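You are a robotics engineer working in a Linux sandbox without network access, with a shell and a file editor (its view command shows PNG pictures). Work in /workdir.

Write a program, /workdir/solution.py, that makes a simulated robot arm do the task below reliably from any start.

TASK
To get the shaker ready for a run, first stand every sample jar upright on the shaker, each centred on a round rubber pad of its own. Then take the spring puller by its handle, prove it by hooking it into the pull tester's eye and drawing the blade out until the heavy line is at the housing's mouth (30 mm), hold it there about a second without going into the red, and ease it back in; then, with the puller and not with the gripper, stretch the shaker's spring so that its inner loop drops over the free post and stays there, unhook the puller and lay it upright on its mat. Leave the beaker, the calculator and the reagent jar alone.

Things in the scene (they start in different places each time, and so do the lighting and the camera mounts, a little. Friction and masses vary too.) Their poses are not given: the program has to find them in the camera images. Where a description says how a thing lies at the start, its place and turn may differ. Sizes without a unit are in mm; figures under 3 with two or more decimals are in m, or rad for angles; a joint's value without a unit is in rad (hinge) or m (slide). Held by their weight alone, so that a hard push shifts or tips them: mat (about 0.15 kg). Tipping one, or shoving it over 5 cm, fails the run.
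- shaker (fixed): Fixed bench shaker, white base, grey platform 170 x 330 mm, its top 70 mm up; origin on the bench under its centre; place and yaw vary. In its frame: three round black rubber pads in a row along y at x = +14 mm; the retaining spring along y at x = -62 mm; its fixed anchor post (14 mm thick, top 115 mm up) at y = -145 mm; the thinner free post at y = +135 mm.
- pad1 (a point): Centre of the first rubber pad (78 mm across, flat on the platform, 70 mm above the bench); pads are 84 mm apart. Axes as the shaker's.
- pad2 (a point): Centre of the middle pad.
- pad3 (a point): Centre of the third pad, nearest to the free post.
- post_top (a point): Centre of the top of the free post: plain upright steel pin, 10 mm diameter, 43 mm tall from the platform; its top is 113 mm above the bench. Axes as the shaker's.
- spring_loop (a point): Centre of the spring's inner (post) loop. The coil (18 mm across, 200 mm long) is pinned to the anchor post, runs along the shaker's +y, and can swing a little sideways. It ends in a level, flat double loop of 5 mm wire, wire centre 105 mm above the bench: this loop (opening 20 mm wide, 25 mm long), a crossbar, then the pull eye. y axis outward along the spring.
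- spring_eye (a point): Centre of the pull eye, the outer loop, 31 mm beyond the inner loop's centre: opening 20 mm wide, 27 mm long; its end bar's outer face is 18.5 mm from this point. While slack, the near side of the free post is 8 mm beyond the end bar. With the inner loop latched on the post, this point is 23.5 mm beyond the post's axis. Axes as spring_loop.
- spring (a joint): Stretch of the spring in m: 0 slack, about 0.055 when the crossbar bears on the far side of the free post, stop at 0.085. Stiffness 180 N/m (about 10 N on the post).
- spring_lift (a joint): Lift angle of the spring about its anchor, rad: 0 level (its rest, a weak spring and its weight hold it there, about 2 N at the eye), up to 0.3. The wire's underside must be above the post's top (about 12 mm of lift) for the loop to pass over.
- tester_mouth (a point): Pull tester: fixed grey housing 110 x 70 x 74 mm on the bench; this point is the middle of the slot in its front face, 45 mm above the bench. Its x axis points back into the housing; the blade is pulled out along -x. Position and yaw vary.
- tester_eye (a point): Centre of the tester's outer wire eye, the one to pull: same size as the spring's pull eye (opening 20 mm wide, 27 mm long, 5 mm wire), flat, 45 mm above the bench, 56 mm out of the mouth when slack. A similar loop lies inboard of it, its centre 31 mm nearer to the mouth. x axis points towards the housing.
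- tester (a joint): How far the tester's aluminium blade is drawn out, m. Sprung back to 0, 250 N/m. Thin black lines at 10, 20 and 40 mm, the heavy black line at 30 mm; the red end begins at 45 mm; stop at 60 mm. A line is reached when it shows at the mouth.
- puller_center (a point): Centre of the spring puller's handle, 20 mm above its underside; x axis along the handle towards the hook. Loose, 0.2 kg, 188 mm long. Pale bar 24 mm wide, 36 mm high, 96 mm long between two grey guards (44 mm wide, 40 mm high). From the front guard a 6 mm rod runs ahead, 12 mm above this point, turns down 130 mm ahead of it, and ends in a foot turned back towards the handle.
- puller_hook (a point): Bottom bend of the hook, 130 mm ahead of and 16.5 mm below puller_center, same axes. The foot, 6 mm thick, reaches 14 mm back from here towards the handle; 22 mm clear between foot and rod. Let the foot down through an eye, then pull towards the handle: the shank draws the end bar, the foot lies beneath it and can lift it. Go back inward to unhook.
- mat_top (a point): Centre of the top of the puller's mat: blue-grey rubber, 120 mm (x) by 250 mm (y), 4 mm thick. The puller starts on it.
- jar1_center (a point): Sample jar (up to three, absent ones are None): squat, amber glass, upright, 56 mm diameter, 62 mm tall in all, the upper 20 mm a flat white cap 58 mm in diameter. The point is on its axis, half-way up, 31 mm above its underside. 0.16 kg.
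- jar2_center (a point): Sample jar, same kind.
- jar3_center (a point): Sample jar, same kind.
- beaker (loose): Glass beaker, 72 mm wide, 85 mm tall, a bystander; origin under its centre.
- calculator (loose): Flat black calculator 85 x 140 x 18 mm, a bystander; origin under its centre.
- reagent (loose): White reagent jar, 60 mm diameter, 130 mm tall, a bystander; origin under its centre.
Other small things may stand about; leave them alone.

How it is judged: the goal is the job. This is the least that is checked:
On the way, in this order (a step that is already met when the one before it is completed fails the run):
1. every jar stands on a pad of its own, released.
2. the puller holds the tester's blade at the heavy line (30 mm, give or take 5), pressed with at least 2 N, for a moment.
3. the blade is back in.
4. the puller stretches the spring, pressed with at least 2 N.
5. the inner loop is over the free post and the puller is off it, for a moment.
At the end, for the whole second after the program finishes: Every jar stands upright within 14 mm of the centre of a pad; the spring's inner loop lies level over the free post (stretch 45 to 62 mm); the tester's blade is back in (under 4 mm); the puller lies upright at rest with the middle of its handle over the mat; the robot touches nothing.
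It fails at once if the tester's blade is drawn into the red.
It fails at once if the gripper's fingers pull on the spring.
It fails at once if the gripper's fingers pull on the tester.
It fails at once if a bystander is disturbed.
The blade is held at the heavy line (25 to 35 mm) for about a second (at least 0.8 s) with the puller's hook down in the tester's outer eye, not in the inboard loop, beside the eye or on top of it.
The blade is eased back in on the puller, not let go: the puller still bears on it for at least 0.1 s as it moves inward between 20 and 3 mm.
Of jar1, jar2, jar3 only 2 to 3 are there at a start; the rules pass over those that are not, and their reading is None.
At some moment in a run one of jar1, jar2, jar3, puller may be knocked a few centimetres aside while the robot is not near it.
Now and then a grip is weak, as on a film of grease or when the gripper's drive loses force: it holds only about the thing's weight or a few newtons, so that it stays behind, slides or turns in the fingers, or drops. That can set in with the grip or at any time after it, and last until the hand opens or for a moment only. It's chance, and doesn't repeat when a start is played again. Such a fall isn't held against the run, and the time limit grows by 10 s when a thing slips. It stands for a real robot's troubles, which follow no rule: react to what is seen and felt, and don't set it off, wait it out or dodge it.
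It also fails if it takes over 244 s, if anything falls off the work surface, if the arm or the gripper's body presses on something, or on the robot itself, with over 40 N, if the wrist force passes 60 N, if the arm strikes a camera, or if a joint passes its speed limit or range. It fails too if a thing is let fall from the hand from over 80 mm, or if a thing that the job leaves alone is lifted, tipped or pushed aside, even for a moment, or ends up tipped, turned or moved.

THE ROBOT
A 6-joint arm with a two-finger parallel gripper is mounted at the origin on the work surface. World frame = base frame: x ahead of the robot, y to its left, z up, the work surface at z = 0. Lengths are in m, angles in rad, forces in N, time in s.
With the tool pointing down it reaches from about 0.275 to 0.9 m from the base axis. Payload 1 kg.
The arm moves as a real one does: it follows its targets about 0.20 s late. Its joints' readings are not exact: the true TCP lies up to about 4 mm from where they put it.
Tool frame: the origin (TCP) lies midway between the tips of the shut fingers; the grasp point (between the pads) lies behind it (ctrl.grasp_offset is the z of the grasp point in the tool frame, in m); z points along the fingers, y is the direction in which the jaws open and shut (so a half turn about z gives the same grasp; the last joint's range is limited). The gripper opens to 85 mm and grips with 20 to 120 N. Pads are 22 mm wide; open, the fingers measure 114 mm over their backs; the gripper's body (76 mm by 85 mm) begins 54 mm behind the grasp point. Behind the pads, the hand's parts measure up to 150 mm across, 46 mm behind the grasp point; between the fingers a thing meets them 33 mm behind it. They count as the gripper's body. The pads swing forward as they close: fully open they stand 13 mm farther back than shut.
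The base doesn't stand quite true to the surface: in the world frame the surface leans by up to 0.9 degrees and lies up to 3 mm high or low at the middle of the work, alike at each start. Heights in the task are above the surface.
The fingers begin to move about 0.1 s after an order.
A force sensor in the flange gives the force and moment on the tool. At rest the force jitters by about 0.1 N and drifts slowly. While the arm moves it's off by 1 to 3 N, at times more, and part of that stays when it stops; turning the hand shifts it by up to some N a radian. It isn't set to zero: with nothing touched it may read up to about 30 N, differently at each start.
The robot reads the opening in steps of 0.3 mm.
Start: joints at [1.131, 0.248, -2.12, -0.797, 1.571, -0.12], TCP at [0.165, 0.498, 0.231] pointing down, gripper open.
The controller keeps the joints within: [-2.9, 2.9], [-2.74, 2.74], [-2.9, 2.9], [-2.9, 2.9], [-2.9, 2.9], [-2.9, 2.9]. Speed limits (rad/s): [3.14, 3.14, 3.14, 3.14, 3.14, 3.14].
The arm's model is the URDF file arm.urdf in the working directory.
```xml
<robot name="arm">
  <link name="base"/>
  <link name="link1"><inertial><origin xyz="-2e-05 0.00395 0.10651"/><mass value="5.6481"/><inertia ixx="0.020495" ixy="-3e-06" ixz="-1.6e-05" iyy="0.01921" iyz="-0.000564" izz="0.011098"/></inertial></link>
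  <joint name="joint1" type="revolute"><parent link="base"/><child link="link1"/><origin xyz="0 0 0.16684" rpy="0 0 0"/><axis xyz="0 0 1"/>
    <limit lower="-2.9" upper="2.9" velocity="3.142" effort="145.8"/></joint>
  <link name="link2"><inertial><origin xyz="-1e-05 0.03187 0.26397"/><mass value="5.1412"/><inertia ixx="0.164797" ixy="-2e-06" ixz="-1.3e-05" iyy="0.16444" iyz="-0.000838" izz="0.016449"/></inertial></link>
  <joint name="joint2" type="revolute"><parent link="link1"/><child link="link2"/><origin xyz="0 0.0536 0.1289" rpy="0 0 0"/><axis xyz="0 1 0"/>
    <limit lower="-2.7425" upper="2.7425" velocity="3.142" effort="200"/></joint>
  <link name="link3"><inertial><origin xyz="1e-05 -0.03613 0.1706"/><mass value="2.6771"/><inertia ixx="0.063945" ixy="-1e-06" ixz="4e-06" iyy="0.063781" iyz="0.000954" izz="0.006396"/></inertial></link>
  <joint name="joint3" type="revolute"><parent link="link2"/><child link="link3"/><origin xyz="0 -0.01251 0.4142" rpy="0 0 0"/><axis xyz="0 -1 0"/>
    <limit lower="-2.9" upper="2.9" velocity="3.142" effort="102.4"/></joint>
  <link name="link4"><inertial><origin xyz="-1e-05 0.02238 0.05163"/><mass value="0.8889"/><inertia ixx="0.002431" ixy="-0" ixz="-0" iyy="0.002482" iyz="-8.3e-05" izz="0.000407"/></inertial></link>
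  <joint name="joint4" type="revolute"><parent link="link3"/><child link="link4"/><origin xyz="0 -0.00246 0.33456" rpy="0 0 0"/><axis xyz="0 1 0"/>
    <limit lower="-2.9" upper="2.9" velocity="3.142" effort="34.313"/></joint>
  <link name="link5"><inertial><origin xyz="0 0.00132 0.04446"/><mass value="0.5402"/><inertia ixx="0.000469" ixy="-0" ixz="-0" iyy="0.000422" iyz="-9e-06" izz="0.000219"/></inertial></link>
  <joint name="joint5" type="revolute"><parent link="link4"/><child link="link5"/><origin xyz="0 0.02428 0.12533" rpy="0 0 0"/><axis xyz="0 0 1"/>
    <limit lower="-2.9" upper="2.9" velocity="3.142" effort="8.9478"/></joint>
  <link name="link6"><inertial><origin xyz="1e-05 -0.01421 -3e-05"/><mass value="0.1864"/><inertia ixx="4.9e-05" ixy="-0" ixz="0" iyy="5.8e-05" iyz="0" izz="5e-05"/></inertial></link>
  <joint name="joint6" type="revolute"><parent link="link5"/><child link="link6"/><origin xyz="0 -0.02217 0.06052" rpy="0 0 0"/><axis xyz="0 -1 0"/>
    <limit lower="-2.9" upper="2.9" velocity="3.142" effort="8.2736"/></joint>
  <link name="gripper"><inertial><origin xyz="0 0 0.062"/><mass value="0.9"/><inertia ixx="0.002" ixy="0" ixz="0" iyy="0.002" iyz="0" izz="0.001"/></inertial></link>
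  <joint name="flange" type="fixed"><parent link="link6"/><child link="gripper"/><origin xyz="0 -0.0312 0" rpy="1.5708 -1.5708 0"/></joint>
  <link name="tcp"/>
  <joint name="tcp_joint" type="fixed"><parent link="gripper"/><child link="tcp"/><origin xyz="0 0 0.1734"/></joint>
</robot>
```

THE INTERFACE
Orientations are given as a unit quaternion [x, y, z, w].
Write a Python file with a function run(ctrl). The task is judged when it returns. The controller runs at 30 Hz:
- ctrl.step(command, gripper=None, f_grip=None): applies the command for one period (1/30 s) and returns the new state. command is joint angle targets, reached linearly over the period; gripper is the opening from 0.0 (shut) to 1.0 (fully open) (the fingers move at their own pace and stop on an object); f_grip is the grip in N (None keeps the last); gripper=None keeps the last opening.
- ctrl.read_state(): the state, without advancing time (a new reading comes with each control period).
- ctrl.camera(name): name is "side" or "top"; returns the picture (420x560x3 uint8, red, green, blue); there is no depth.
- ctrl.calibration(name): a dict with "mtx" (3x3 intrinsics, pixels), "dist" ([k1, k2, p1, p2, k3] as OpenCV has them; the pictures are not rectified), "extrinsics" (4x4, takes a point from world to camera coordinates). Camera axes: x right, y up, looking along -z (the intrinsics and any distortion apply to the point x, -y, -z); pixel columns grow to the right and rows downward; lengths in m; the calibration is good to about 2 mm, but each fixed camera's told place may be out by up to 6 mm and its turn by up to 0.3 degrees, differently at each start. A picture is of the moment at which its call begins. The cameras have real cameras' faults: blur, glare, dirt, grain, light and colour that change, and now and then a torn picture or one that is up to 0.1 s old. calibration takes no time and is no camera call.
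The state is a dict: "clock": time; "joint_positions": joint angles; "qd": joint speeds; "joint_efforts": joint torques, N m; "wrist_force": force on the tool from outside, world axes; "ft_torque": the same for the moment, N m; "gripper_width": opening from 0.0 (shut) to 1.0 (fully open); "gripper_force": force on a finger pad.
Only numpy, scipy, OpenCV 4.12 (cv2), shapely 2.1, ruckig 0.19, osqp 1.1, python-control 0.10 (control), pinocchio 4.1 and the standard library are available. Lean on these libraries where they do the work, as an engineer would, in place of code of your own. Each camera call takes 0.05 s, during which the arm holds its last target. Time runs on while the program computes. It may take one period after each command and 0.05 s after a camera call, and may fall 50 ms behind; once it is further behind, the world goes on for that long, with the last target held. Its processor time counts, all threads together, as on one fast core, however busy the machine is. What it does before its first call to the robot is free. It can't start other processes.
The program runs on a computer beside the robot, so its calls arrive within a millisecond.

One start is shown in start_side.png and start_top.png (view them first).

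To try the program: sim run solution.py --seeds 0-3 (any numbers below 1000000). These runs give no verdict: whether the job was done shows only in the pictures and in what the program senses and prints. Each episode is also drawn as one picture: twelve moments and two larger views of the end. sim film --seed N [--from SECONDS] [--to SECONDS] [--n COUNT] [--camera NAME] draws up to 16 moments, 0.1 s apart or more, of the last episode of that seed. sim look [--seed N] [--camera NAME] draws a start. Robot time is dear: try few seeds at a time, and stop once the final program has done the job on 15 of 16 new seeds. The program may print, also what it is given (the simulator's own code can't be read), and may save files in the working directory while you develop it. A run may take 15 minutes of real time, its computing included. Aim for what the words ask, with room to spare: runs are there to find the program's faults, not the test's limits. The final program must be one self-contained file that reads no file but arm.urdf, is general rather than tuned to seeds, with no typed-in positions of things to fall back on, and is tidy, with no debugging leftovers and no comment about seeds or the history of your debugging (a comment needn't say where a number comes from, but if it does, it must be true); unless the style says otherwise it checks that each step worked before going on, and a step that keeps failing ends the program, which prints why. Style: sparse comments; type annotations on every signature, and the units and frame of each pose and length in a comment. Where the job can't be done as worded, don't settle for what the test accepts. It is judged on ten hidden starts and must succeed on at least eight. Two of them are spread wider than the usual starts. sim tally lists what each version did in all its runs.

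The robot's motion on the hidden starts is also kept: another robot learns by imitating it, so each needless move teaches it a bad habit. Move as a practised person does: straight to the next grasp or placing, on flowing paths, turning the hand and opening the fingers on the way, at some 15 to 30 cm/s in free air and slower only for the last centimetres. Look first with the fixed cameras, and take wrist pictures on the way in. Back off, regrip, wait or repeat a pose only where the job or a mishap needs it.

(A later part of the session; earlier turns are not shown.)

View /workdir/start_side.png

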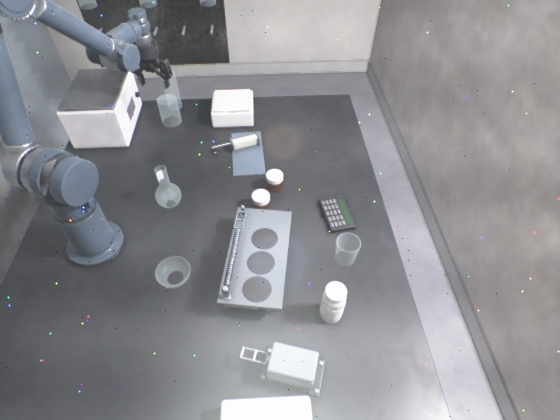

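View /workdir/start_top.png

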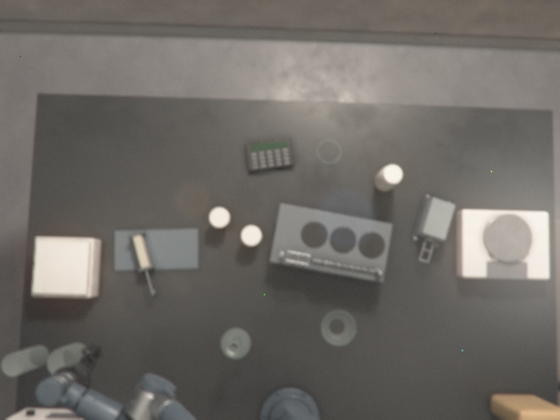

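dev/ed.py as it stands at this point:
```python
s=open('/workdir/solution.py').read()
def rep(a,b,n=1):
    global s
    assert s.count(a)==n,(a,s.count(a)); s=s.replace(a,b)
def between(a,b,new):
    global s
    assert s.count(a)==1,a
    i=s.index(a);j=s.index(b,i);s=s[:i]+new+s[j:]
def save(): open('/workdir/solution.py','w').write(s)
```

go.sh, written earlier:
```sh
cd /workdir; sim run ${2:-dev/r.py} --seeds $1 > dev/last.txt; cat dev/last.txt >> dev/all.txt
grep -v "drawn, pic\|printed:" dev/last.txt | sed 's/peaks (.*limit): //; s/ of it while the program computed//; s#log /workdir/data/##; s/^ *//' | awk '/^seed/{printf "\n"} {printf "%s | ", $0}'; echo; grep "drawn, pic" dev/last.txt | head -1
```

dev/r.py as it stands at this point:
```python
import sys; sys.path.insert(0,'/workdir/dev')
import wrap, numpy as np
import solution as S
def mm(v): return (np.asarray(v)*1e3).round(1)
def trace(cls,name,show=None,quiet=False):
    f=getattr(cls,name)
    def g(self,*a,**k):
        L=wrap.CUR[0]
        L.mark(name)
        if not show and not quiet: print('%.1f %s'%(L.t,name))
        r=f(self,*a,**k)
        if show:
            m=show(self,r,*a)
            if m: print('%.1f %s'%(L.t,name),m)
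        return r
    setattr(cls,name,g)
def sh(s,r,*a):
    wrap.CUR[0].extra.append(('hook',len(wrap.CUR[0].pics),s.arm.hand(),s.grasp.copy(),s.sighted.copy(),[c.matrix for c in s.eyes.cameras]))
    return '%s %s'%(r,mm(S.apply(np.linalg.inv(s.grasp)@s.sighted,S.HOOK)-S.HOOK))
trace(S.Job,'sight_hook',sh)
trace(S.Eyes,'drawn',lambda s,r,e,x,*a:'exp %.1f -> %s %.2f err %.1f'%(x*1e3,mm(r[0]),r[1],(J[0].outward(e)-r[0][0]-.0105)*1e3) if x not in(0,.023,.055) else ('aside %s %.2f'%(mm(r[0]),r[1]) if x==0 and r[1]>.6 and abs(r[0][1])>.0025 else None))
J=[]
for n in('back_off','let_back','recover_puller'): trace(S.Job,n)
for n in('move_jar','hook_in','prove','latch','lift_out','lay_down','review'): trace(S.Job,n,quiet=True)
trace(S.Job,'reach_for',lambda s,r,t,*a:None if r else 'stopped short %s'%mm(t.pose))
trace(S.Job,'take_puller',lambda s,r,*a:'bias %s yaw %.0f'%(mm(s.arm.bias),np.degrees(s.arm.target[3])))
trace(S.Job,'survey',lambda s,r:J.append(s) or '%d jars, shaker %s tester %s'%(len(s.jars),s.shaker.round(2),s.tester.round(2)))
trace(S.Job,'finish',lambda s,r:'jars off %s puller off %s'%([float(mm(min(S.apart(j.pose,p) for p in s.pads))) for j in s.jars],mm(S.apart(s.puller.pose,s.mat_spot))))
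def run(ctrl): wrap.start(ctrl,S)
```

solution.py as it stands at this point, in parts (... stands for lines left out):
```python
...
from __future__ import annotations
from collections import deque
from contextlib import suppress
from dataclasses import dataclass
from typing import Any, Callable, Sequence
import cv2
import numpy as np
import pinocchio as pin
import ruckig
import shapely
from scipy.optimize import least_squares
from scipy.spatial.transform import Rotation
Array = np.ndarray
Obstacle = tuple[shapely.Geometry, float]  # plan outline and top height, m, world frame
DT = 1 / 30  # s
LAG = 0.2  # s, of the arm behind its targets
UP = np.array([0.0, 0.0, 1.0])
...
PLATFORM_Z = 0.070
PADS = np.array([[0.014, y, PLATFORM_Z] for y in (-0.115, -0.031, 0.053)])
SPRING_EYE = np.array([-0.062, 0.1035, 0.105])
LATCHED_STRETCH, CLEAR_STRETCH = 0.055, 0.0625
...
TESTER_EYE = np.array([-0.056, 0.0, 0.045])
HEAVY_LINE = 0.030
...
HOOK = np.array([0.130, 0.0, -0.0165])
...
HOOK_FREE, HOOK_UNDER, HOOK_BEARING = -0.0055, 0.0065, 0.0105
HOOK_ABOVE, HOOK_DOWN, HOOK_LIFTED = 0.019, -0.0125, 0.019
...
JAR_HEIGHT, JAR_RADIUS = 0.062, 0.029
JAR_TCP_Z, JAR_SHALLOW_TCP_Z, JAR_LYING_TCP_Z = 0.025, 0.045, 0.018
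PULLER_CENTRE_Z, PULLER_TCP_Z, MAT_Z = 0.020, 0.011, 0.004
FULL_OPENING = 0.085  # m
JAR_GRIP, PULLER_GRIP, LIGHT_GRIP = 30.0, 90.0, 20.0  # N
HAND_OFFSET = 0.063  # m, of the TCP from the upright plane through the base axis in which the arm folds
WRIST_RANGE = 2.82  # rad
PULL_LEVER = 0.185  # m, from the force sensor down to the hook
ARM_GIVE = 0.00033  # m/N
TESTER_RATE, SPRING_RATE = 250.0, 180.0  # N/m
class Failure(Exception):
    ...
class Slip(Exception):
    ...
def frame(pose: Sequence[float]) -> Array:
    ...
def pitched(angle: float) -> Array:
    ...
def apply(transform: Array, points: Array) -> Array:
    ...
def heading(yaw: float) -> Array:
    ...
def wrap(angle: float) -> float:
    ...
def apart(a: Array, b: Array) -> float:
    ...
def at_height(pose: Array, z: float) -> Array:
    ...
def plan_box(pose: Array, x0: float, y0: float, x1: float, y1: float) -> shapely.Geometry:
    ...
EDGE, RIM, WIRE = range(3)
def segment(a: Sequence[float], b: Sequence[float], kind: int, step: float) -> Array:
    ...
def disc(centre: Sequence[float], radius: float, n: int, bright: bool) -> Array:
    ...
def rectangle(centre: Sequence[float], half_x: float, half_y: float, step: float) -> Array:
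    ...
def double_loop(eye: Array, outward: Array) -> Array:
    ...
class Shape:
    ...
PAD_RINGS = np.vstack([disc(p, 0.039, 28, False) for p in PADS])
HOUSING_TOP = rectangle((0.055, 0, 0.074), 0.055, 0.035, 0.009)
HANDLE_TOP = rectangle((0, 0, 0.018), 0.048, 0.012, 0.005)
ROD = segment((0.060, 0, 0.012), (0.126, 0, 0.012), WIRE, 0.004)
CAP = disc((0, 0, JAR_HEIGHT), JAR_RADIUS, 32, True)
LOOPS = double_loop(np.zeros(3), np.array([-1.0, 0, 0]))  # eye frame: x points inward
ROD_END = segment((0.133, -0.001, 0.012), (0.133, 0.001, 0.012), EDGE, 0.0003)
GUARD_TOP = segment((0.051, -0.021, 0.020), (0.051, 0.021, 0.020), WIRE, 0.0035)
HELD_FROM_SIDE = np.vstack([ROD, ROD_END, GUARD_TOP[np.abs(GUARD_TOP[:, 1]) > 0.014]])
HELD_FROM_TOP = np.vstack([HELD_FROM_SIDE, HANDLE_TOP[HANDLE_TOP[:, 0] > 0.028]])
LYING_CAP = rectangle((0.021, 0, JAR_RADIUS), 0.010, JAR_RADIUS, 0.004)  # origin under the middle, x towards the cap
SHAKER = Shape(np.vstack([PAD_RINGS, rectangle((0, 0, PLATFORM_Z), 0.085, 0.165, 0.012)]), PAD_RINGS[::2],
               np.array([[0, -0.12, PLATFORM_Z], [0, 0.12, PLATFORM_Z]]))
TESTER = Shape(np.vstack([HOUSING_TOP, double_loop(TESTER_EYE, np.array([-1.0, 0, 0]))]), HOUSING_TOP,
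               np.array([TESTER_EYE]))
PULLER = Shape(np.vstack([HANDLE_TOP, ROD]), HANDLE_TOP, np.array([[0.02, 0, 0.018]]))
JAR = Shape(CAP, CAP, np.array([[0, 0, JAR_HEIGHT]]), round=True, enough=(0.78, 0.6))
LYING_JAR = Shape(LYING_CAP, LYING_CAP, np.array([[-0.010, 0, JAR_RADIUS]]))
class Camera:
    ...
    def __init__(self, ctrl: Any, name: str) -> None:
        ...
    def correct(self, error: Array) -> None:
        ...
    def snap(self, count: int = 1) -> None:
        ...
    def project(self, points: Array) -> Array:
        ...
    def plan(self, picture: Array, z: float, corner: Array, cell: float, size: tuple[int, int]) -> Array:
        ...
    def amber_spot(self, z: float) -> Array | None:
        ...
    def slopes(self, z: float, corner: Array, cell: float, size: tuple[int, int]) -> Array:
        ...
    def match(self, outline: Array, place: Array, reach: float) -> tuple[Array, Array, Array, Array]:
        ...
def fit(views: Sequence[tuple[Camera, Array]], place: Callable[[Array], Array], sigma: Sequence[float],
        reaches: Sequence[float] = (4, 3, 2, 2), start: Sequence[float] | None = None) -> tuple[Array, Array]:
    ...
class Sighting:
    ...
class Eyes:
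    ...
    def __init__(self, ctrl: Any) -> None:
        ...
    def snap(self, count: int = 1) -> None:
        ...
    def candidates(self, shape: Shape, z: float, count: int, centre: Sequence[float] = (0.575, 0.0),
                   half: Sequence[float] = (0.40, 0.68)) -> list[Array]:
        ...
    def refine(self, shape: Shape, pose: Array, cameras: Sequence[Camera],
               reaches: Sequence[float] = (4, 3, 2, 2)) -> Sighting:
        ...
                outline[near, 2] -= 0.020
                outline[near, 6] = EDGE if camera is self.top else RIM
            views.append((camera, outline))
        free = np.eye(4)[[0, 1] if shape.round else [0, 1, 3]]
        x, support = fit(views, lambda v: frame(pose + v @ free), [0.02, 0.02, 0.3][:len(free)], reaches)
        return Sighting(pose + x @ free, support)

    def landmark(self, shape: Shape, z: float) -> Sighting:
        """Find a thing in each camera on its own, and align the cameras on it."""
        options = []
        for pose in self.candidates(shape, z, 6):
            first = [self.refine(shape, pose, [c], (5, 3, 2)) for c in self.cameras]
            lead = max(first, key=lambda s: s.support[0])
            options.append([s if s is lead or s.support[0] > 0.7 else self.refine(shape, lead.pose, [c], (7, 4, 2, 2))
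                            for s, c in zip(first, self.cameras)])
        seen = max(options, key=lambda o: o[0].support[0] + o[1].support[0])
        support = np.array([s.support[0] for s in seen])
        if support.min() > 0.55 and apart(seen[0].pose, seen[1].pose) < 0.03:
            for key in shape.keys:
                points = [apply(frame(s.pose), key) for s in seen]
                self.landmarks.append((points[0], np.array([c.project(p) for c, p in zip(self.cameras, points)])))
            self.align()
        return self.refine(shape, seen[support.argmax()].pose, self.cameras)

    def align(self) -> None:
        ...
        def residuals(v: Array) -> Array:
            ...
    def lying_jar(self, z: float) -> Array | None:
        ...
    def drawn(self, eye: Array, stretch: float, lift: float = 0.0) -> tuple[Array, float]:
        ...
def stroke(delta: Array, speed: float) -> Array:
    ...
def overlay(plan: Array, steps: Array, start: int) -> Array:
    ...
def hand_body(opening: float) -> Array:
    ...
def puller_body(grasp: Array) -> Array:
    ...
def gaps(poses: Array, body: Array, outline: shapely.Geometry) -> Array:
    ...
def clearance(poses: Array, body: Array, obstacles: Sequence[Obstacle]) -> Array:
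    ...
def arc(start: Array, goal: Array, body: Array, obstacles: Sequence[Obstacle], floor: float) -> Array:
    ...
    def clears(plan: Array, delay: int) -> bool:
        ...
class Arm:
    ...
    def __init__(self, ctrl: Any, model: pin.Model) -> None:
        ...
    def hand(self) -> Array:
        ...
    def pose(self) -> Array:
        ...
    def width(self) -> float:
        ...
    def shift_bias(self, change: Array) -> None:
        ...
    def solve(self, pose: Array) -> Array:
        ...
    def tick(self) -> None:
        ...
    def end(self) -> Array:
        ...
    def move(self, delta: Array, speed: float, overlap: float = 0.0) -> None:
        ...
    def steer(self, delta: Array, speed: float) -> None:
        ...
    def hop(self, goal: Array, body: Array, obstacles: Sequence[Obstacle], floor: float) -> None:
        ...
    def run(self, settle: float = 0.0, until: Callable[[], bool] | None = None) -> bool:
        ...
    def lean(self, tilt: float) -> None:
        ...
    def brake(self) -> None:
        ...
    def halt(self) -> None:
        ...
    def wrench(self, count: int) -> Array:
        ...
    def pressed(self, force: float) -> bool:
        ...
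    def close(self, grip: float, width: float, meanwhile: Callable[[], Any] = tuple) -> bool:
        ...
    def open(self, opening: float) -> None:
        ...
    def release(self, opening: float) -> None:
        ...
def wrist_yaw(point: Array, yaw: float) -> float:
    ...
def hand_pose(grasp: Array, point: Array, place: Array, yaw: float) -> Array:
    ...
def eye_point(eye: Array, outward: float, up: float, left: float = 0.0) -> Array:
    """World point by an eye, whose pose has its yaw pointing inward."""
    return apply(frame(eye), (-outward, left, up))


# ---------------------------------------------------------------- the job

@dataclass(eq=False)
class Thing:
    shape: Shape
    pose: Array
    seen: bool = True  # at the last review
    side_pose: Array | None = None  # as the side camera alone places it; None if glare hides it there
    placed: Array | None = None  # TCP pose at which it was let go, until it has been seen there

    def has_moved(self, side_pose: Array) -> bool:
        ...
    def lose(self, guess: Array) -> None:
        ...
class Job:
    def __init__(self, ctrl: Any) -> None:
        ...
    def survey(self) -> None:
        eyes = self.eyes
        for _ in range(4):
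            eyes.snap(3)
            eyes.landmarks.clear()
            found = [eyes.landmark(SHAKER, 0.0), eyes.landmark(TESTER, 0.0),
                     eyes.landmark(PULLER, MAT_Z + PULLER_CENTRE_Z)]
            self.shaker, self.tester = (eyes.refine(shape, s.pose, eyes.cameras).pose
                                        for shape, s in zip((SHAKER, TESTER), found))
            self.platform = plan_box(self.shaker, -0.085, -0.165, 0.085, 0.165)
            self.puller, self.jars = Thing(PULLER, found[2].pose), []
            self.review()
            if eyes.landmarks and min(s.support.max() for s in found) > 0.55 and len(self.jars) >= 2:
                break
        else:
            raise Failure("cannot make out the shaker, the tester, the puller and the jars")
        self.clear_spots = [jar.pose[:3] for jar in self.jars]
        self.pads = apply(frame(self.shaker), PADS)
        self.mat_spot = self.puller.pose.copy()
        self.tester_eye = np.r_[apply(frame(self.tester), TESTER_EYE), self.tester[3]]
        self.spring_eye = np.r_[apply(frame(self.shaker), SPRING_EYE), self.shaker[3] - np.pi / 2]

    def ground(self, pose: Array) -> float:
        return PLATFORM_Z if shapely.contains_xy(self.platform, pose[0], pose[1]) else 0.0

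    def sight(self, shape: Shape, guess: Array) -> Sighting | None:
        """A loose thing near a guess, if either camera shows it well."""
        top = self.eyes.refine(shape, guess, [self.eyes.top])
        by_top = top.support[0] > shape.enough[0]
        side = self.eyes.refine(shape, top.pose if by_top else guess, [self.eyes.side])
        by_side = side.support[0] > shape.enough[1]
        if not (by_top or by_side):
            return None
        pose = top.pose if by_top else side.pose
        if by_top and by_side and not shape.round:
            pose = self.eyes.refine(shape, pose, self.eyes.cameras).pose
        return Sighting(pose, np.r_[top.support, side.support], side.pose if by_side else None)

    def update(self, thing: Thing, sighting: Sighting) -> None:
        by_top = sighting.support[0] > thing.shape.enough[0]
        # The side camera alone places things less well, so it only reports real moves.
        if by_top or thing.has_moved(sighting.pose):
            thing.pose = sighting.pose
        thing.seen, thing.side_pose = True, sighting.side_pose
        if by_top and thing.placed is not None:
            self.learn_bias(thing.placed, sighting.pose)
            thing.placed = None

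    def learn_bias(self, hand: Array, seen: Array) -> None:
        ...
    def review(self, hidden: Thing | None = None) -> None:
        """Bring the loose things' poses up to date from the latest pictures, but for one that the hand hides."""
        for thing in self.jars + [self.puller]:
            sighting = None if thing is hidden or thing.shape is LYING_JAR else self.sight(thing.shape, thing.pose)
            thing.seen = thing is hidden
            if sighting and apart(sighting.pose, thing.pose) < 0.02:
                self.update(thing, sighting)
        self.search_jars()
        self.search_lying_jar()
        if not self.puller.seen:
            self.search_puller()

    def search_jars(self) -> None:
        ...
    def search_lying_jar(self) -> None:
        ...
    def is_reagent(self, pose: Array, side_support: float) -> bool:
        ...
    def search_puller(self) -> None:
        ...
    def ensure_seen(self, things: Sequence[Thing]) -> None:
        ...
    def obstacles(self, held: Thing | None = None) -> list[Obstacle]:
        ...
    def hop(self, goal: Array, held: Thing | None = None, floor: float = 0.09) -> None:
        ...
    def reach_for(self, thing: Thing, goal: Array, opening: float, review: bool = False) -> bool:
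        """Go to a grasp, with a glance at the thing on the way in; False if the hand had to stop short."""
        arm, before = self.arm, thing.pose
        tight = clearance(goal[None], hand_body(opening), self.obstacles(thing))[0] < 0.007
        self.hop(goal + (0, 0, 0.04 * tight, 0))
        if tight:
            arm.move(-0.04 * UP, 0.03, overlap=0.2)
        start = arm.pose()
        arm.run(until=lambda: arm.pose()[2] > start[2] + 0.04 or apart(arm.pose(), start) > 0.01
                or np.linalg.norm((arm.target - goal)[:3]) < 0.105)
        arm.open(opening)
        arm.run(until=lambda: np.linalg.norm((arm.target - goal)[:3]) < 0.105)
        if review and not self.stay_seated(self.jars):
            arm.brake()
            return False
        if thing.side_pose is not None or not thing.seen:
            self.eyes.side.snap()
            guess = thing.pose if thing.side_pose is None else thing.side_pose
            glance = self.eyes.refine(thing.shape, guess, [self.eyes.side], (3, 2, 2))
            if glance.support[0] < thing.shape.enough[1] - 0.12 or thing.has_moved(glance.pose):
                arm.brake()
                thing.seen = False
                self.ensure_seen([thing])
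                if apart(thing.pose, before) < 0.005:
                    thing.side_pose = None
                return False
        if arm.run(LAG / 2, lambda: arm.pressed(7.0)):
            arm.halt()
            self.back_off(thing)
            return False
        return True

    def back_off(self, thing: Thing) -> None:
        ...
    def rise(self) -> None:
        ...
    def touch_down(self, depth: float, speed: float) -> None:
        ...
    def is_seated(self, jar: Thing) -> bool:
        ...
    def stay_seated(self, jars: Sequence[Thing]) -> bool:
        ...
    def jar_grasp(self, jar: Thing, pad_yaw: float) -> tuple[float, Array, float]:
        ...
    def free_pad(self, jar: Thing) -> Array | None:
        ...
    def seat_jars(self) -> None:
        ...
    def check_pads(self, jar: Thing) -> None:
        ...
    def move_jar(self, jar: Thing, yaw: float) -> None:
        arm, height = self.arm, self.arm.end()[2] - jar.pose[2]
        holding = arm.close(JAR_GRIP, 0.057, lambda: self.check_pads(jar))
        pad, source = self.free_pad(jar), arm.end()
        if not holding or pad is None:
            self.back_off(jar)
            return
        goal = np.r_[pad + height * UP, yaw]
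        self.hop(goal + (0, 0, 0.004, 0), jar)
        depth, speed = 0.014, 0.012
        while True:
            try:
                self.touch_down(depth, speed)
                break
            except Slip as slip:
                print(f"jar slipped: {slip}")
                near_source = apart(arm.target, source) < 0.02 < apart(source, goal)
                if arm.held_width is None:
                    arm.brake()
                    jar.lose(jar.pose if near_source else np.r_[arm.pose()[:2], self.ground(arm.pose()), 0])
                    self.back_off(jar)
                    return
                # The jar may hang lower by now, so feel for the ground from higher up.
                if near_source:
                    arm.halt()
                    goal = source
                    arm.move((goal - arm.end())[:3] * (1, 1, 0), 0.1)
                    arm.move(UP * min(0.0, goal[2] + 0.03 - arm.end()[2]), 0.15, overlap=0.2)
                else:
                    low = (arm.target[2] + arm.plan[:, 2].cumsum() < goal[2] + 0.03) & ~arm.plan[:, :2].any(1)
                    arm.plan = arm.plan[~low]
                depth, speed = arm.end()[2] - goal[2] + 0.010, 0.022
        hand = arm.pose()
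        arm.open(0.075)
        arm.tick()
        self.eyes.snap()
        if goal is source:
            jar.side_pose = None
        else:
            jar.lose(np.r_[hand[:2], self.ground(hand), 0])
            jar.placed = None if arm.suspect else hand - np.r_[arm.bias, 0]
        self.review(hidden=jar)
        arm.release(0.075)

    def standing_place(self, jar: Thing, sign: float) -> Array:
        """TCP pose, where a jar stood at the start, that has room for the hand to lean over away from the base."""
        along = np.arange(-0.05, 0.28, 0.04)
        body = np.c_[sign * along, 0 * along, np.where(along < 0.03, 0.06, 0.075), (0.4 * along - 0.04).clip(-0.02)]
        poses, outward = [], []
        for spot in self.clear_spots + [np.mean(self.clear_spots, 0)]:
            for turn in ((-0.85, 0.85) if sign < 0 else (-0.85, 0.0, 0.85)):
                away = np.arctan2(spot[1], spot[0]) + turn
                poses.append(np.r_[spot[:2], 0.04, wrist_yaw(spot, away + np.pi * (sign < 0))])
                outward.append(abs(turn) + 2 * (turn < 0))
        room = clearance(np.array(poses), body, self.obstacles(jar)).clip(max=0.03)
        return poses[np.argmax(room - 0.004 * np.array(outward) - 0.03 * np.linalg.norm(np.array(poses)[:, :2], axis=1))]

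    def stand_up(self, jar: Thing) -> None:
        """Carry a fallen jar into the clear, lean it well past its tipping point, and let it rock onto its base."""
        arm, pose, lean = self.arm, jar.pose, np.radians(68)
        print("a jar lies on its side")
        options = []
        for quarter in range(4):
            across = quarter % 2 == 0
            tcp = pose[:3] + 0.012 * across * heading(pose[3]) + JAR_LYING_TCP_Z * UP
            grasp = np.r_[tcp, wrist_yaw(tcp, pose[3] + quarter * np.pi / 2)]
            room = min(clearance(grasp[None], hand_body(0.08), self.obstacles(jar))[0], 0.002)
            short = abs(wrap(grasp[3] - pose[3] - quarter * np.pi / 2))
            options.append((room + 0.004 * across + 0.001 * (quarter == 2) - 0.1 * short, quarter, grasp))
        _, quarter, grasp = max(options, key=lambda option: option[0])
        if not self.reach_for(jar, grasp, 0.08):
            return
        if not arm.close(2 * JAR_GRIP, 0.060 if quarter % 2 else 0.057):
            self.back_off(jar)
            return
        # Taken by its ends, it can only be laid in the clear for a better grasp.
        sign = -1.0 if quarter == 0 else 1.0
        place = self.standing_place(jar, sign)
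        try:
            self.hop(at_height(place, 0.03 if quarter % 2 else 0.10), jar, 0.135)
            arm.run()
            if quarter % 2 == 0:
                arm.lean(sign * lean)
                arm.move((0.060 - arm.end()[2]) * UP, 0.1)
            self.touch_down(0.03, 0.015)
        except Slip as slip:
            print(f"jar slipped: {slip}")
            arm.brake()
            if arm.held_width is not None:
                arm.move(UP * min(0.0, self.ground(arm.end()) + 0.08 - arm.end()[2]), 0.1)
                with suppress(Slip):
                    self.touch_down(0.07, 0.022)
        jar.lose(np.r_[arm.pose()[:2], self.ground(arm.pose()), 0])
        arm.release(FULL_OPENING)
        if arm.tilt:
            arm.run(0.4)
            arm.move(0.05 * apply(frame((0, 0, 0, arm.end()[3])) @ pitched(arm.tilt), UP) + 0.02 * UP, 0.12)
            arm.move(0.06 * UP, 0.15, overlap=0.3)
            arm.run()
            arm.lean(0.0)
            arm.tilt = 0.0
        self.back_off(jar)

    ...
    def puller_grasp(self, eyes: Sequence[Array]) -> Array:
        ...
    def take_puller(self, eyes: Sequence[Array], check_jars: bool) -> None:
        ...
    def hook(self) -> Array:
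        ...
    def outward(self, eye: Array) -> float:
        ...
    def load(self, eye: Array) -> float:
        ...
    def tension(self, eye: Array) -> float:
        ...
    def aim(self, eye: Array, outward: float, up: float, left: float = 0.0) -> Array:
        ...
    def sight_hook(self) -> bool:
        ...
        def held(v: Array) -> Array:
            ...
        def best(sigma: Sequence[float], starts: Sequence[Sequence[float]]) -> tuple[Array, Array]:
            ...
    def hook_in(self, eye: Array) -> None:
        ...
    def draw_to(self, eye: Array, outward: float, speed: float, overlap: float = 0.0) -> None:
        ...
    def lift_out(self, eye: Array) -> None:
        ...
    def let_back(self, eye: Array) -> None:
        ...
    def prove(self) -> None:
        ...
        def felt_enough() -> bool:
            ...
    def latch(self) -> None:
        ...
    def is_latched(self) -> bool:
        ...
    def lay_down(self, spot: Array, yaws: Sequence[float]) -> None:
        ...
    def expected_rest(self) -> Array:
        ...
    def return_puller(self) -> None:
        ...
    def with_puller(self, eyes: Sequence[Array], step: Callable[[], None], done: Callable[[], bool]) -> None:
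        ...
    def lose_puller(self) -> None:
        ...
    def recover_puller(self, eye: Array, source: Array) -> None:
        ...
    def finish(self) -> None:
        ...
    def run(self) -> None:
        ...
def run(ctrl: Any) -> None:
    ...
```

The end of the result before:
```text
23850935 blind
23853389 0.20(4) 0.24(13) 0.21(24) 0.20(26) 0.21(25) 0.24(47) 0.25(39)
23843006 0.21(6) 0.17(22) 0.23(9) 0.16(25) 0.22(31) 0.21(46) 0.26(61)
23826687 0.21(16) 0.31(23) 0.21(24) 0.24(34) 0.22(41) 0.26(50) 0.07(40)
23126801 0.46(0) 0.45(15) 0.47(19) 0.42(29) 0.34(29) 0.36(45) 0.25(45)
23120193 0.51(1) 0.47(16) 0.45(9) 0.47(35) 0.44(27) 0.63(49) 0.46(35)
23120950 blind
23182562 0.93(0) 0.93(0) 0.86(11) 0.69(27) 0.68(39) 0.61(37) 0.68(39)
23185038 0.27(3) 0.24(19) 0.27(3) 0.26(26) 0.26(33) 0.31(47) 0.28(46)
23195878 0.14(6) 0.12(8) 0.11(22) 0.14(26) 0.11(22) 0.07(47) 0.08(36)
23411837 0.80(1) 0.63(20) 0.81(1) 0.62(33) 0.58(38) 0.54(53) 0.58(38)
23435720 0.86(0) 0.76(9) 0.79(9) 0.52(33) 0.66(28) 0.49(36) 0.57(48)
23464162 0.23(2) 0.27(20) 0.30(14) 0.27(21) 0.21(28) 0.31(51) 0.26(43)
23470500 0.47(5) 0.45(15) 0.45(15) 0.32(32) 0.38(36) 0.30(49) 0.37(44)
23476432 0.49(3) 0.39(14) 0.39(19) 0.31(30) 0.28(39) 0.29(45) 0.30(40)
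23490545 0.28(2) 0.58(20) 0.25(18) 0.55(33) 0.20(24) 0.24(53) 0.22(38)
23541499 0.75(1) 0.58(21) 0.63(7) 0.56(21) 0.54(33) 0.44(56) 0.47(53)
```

```bash
cd /workdir; python3 - <<'E'
import sys;sys.path.insert(0,'dev');sys.dont_write_bytecode=True
from ed import *
rep('''    def landmark(''','''    def follow(self, shape: Shape, pose: Array, camera: Camera) -> Sighting:
        """Find a thing again near a pose; the puller looks much the same after a shift along itself."""
        shifts = (0.0,) if shape.round else np.linspace(-0.045, 0.045, 7)
        found = [self.refine(shape, pose + np.r_[shift * heading(pose[3]), 0], [camera], (4, 2, 2)) for shift in shifts]
        return max(found, key=lambda s: s.support[0] - 2 * apart(s.pose, pose))

    def landmark(''')
rep('''    def sight(self, shape: Shape, guess: Array) -> Sighting | None:
        """A loose thing near a guess, if either camera shows it well."""
        top = self.eyes.refine(shape, guess, [self.eyes.top])
        by_top = top.support[0] > shape.enough[0]
        side = self.eyes.refine(shape, top.pose if by_top else guess, [self.eyes.side])
''','''    def sight(self, shape: Shape, guess: Array, fresh: bool = True) -> Sighting | None:
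        """A loose thing near a guess, which is fresh or from an earlier look, if either camera shows it well."""
        eyes = self.eyes
        top = eyes.refine(shape, guess, [eyes.top]) if fresh else eyes.follow(shape, guess, eyes.top)
        by_top = top.support[0] > shape.enough[0]
        if by_top or fresh:
            side = eyes.refine(shape, top.pose if by_top else guess, [eyes.side])
        else:
            side = eyes.follow(shape, guess, eyes.side)
''')
rep("else self.sight(thing.shape, thing.pose)","else self.sight(thing.shape, thing.pose, fresh=False)")
rep('''        if by_top or thing.has_moved(sighting.pose):
            thing.pose = sighting.pose
        thing.seen, thing.side_pose = True, sighting.side_pose
''','''        if sighting.side_pose is None and apart(sighting.pose, thing.pose) < 0.003:
            sighting.side_pose = thing.side_pose
        if by_top or thing.has_moved(sighting.pose):
            thing.pose = sighting.pose
        thing.seen, thing.side_pose = True, sighting.side_pose
''')
rep('''# as the side camera alone places it; None if glare hides it there
''','''# as the side camera alone places it
    in_glare: bool = False  # the side camera cannot be relied on to show it
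''')
rep('''        self.clear_spots =''','''        for thing in self.jars + [self.puller]:
            thing.in_glare = thing.side_pose is None
        self.clear_spots =''')
between("        if thing.side_pose is not None or not thing.seen:","        if arm.run(LAG / 2, lambda: arm.pressed",'''        if thing.shape is not LYING_JAR and not (in_place or thing.in_glare):
            self.eyes.side.snap()
            glance = self.eyes.follow(thing.shape, before if thing.side_pose is None else thing.side_pose, self.eyes.side)
            if glance.support[0] < 0.5 or thing.has_moved(glance.pose):
                arm.brake()
                thing.seen = False
                self.ensure_seen([thing])
                thing.in_glare = apart(thing.pose, before) < 0.005
                return False
''')
rep('''        arm, before = self.arm, thing.pose
''','''        arm, before = self.arm, thing.pose
        in_place = np.linalg.norm((goal - arm.end())[:3]) < 0.02
''')
rep("        tight = clearance(goal[None], hand_body(opening), self.obstacles(thing))[0] < 0.007","        tight = not in_place and clearance(goal[None], hand_body(opening), self.obstacles(thing))[0] < 0.007")
rep('''        if goal is source:
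            jar.side_pose = None
        else:
''','''        if goal is not source:
''')
rep("for turn in ((-0.85, 0.85) if sign < 0 else (-0.85, 0.0, 0.85)):","for turn in (-1.3, -0.85, 0.85, 1.3) + ((0.0,) if sign > 0 else ()):")
between("                outward.append(","    def stand_up(",'''                wrist = np.linalg.norm((spot + 0.11 * heading(away))[:2])
                costs.append(0.004 * abs(turn) + 0.008 * (turn < 0) + max(0.0, wrist - 0.70))
        room = clearance(np.array(poses), body, self.obstacles(jar)).clip(max=0.03)
        return poses[np.argmax(room - costs)]

''')
rep("poses, outward = [], []","poses, costs = [], []")
save()
E
cat >> dev/r.py <<'E'
_f=S.Eyes.follow
def fo(s,shape,pose,cam):
    r=_f(s,shape,pose,cam)
    if sys._getframe(1).f_code.co_name=='reach_for' and (r.support[0]<.65 or S.apart(r.pose,pose)>.004): print('%.1f glance %s %.2f %.0f'%(wrap.CUR[0].t,'jar' if shape.round else 'puller',r.support[0],S.apart(r.pose,pose)*1e3))
    return r
S.Eyes.follow=fo
E
python3 - <<'E'
s=open('/workdir/dev/r.py').read()
s=s.replace("""'%d jars, shaker %s tester %s'%(len(s.jars),s.shaker.round(2),s.tester.round(2))""","'%dj'%len(s.jars)").replace("print('%.1f %s'%(L.t,name),m)","print('%.0f %s'%(L.t,name[:6]),m)")
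open('/workdir/dev/r.py','w').write(s)
E
sh dev/go.sh 21-36
```

```text

seed 21: ran (52.53 s, 0.42 s) | {'wrist_N': 27.28, 'joint_speed': 0.63} | 0 survey 3j | 19.4 glance puller 0.88 10 | 20 reach_ stopped short [  494.    257.1    24.  -2988. ] | 22.2 back_off | 23 reach_ stopped short [  494.    257.1    24.  -2988. ] | 25.8 back_off | 27 reach_ stopped short [  494.    257.1    24.  -2988. ] | 29.4 back_off | 31 reach_ stopped short [  494.    257.1    24.  -2988. ] | 33.0 back_off | 34 reach_ stopped short [  494.    257.1    24.  -2988. ] | 36.6 back_off | 38 reach_ stopped short [  494.    257.1    24.  -2988. ] | 46.2 back_off | 47 reach_ stopped short [  494.7   258.3    24.  -2992.8] | 49.8 back_off | 51 reach_ stopped short [  494.7   258.3    24.  -2992.8] | stopped: cannot get hold of the puller | r23990820.pkl | 
seed 22: ran (43.59 s, 0.38 s) | {'wrist_N': 12.2, 'joint_speed': 0.45} | 0 survey 2j | jar slipped: the grip weakened | 18 take_p bias [0.4 4.4 0. ] yaw 187 | 22 sight_ True [-3.6 -3.5  0.9] | 25 drawn exp 29.8 -> [29.7  0. ] 0.93 err -0.9 | 31 sight_ True [-5.  0.  1.] | 36 drawn exp 61.0 -> [56.6  0.4] 0.83 err 4.4 | 42 finish jars off [4.0, 3.1] puller off 1.2 | done | r23987442.pkl | 
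seed 23: ran (49.91 s, 0.41 s) | {'wrist_N': 12.99, 'joint_speed': 0.44} | 0 survey 3j | 21.8 glance puller 0.79 8 | 22 reach_ stopped short [  402.6   315.5    24.  -3228.7] | 24 take_p bias [-1.3 -3.6  0. ] yaw 175 | 28 sight_ True [-6.7  1.3 -1. ] | 31 drawn exp 29.7 -> [29.2 -0.1] 0.94 err -0.7 | 37 sight_ True [ 2.  -0.1  2.5] | 42 drawn exp 60.6 -> [52.9  0.6] 0.69 err 1.1 | 48 finish jars off [1.5, 2.0, 3.7] puller off 7.6 | done | r23983450.pkl | 
seed 24: ran (59.83 s, 0.42 s) | {'wrist_N': 13.29, 'joint_speed': 0.42} | 0 survey 3j | 8.9 glance jar 0.61 1 | 14.6 glance jar 0.56 15 | 15 reach_ stopped short [634.5 267.5   0.    0. ] | 22 take_p bias [-1.4  4.9  0. ] yaw 183 | puller slipped: the grip weakened | 22.6 recover_puller | 24 take_p bias [-1.4  4.2  0. ] yaw 183 | 28 sight_ True [-1.7 -1.   1.6] | 31 drawn exp 29.6 -> [27.6 -0.1] 0.95 err -0.5 | 37 sight_ True [-4.9  0.1  1.7] | 41 drawn exp 60.7 -> [56.   0.2] 0.69 err 4.7 | 58 finish jars off [0.7, 1.5, 1.6] puller off 3.1 | done | r23999094.pkl | 
seed 25: ran (40.81 s, 0.36 s) | {'wrist_N': 12.27, 'joint_speed': 0.44} | 0 survey 2j | 15 take_p bias [-0.8  4.1  0. ] yaw 185 | 18 sight_ True [ 0.5 -0.9  1.9] | 22 drawn exp 29.9 -> [27.5 -0.4] 0.94 err -0.6 | 22 drawn exp 32.3 -> [30.3 -0.4] 0.95 err -1.0 | 28 sight_ True [-0.4  0.2  0.6] | 33 drawn exp 60.2 -> [60.9  1. ] 0.80 err -0.8 | 39 finish jars off [0.6, 0.6] puller off 0.9 | done | r24026844.pkl | 
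seed 26: ran (40.27 s, 0.35 s) | {'wrist_N': 11.92, 'joint_speed': 0.42} | 0 survey 2j | 13.7 glance puller 0.58 3 | 15 take_p bias [-0.5  3.   0. ] yaw 168 | 19 sight_ True [ 2.4 -1.2  2.4] | 22 drawn exp 29.8 -> [28.9 -0.1] 0.90 err -0.6 | 28 sight_ True [-3.  -0.8  0.4] | 32 drawn exp 60.7 -> [57.5  0.4] 0.76 err 3.2 | 39 finish jars off [1.1, 0.9] puller off 1.2 | done | r24030370.pkl | 
seed 27: ran (48.36 s, 0.44 s) | {'wrist_N': 11.93, 'joint_speed': 0.41} | 0 survey 3j | 15.4 glance jar 0.87 5 | 23 take_p bias [1.3 2.4 0. ] yaw 170 | 27 sight_ True [-2.6 -0.6  1.7] | 30 drawn exp 30.0 -> [28.8 -0.2] 0.92 err -1.4 | 36 sight_ True [-1.1 -0.5  2.9] | 40 drawn exp 60.2 -> [59.2  1.8] 0.77 err 1.1 | 47 finish jars off [1.9, 0.9, 2.8] puller off 0.7 | done | r24041961.pkl | 
seed 28: ran (51.75 s, 0.42 s) | {'wrist_N': 15.88, 'joint_speed': 0.56} | 0 survey 2j | 16 take_p bias [-1.1  3.8  0. ] yaw 176 | 20 sight_ True [1.2 0.6 4.1] | 23 drawn exp 30.0 -> [29.2 -0.2] 0.94 err -0.6 | 30 sight_ True [-4.3  1.3  1.3] | 34 drawn exp 60.6 -> [59.4  0.9] 0.83 err 1.2 | jar slipped: the grip weakened | 50 finish jars off [0.3, 2.6] puller off 5.4 | done | r24065708.pkl | 
seed 29: ran (65.88 s, 0.38 s) | {'wrist_N': 17.79, 'joint_speed': 0.45} | 0 survey 2j | jar slipped: the grip weakened | jar slipped: the grip weakened | 12.9 glance jar 0.63 0 | 20 take_p bias [-0.1  3.9  0. ] yaw 168 | 24 sight_ True [-1.  -2.5  2.4] | 27 drawn exp 29.9 -> [29.  -0.1] 0.89 err -0.2 | 33 sight_ True [-4.3  0.2  1.5] | puller slipped: the hook does not draw the spring | 36.7 recover_puller | 36.7 let_back | 42.8 back_off | 46 take_p bias [-1.4  2.   0. ] yaw -91 | 48 sight_ True [-1.5  1.8  1.6] | 52 drawn exp 60.9 -> [60.7  0.9] 0.73 err 0.2 | 59.8 glance jar 0.64 0 | 64 finish jars off [7.7, 0.5] puller off 0.8 | done | r24117114.pkl | 
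seed 30: ran (48.71 s, 0.42 s) | {'wrist_N': 18.16, 'joint_speed': 0.43} | 0 survey 3j | 23 take_p bias [0.3 0.5 0. ] yaw 192 | 27 sight_ True [ 0.3 -1.1  2.8] | 30 drawn exp 29.8 -> [29.5 -0.2] 0.97 err -1.2 | 36 sight_ True [-1.  -0.4  0.5] | 41 drawn exp 60.4 -> [61.3  0.5] 0.80 err -0.9 | 47 finish jars off [1.3, 2.2, 3.1] puller off 0.9 | done | r24081728.pkl | 
seed 31: ran (75.35 s, 0.45 s) | {'wrist_N': 53.48, 'joint_speed': 0.27} | 0 survey 2j | 13.9 back_off | 18 reach_ stopped short [ 485.9   -8.9   24.  1660.3] | 21.8 back_off | 26 reach_ stopped short [ 485.8   -9.5   24.  1658.9] | 29.7 back_off | 34 reach_ stopped short [ 485.9   -9.6   24.  1658.9] | 37.6 back_off | 42 reach_ stopped short [ 485.9   -8.2   24.  1659.8] | 45.5 back_off | 50 reach_ stopped short [ 485.9   -8.6   24.  1657.4] | 53.4 back_off | 58 reach_ stopped short [ 485.9   -9.1   24.  1660.8] | 61.4 back_off | 66 reach_ stopped short [ 485.9   -9.8   24.  1656. ] | 69.3 back_off | 74 reach_ stopped short [ 486.   -10.3   24.  1659.4] | stopped: cannot get hold of the puller | r24127819.pkl | 
seed 32: ran (41.95 s, 0.4 s) | {'wrist_N': 16.72, 'joint_speed': 0.45} | 0 survey 2j | 16 take_p bias [-0.5 11.5  0. ] yaw 182 | 21 sight_ True [ 1.3 -4.7  1.7] | 24 drawn exp 30.2 -> [28.6 -0.1] 0.88 err 2.0 | 30 sight_ True [-3.   0.8  0.8] | 34 drawn exp 60.8 -> [62.2 -1.2] 0.56 err -1.4 | 40 finish jars off [2.6, 4.7] puller off 0.9 | done | r24114214.pkl | 
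seed 33: ran (42.78 s, 0.3 s) | {'wrist_N': 12.44, 'joint_speed': 0.41} | 0 survey 2j | 16 take_p bias [-0.6  5.2  0. ] yaw 186 | 20 sight_ True [-2.4 -4.5  1.6] | 23 drawn exp 30.1 -> [27.5 -0.1] 0.94 err 1.1 | 24 drawn exp 32.6 -> [30.  -0.1] 0.91 err 1.0 | 30 sight_ True [-2.7 -0.2  1. ] | 35 drawn exp 60.2 -> [56.8  0.2] 0.73 err 3.4 | 41 finish jars off [1.2, 2.2] puller off 3.8 | done | r24129867.pkl | 
seed 34: stopped at 99.82 s: the program stopped with an error, or used up its computing time (99.82 s, 0.52 s) | {'wrist_N': 12.75, 'joint_speed': 0.48} | Traceback (most recent call last): | File "/workdir/dev/r.py", line 29, in run | def run(ctrl): wrap.start(ctrl,S) | ~~~~~~~~~~^^^^^^^^ | File "/workdir/dev/wrap.py", line 23, in start | CAL.update({n:ctrl.calibration(n) for n in('top','side')}); go(ctrl,mod) | ~~^^^^^^^^^^ | File "/workdir/dev/wrap.py", line 20, in go | pickle.dump(dict(cal={n:CAL[n] for n in CAL},steps=L.steps,pics=L.pics,marks=L.marks,extra=L.extra),open(f,'wb')) | ~~~~~~~~~~~^^^^^^^^^^^^^^^^^^^^^^^^^^^^^^^^^^^^^^^^^^^^^^^^^^^^^^^^^^^^^^^^^^^^^^^^^^^^^^^^^^^^^^^^^^^^^^^^^^^^^^ | OSError: [Errno 27] File too large | 0 survey 3j | jar slipped: the grip weakened | 25 take_p bias [1.5 0.4 0. ] yaw 200 | puller slipped: the grip weakened | 24.9 recover_puller | 26 take_p bias [ 1.6 -0.1  0. ] yaw 200 | 31 sight_ True [-1.7  0.4  2.6] | 34 drawn exp 30.1 -> [29.5 -0.1] 0.94 err -1.0 | 40 sight_ True [-3.6 -0.   0.4] | 45 drawn exp 60.7 -> [58.5  0.6] 0.79 err 2.2 | 51.9 glance puller 0.57 4 | 53.7 back_off | 59.0 glance puller 0.55 2 | 60 take_p bias [0.8 0.4 0. ] yaw 76 | 62.8 glance puller 0.58 4 | 64.7 back_off | 69.5 glance puller 0.57 2 | 71 take_p bias [0.8 0.4 0. ] yaw 76 | 73.4 glance puller 0.57 3 | 75.2 back_off | 80.1 glance puller 0.55 3 | 81 take_p bias [0.8 0.4 0. ] yaw 76 | 83.9 glance puller 0.64 12 | 86 reach_ stopped short [  447.6   444.1    24.  -1812.3] | 87.8 glance puller 0.56 2 | 89 take_p bias [0.8 0.4 0. ] yaw 76 | 91.6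 glance puller 0.59 3 | 93.5 back_off | 98.4 glance puller 0.54 3 | 100 take_p bias [0.8 0.4 0. ] yaw 76 | stopped: the bench will not come to the wanted state | r24228774.pkl | 
seed 35: ran (49.62 s, 0.38 s) | {'wrist_N': 15.69, 'joint_speed': 0.42} | 0 survey 3j | 21.0 glance puller 0.90 11 | 21 reach_ stopped short [ 487.5  262.    24.  2749.2] | 23 take_p bias [-0.5  1.2  0. ] yaw 158 | 27 sight_ True [2.  0.7 3.2] | 30 drawn exp 30.4 -> [26.7 -0.2] 0.91 err -1.0 | 31 drawn exp 33.6 -> [30.1 -0.2] 0.91 err -1.3 | 37 sight_ True [-2.3 -1.1 -0.1] | 42 drawn exp 60.5 -> [57.   0.2] 0.80 err 3.4 | 48 finish jars off [4.4, 1.2, 2.8] puller off 1.1 | done | r24170172.pkl | 
seed 36: ran (48.12 s, 0.4 s) | {'wrist_N': 14.61, 'joint_speed': 0.46} | 0 survey 3j | 23 take_p bias [0.5 3.  0. ] yaw 170 | 27 sight_ True [-3.5 -2.4  1.3] | 30 drawn exp 29.9 -> [29.3 -0.1] 0.87 err -0.7 | 36 sight_ True [-2.7 -1.1 -0.2] | 40 drawn exp 60.9 -> [62.  -0.3] 0.74 err -1.1 | 47 finish jars off [2.3, 3.1, 6.4] puller off 0.8 | done | r24176637.pkl | 16 run | 
seed 21 drawn, picture: /workdir/pics/film_76_21.png
```

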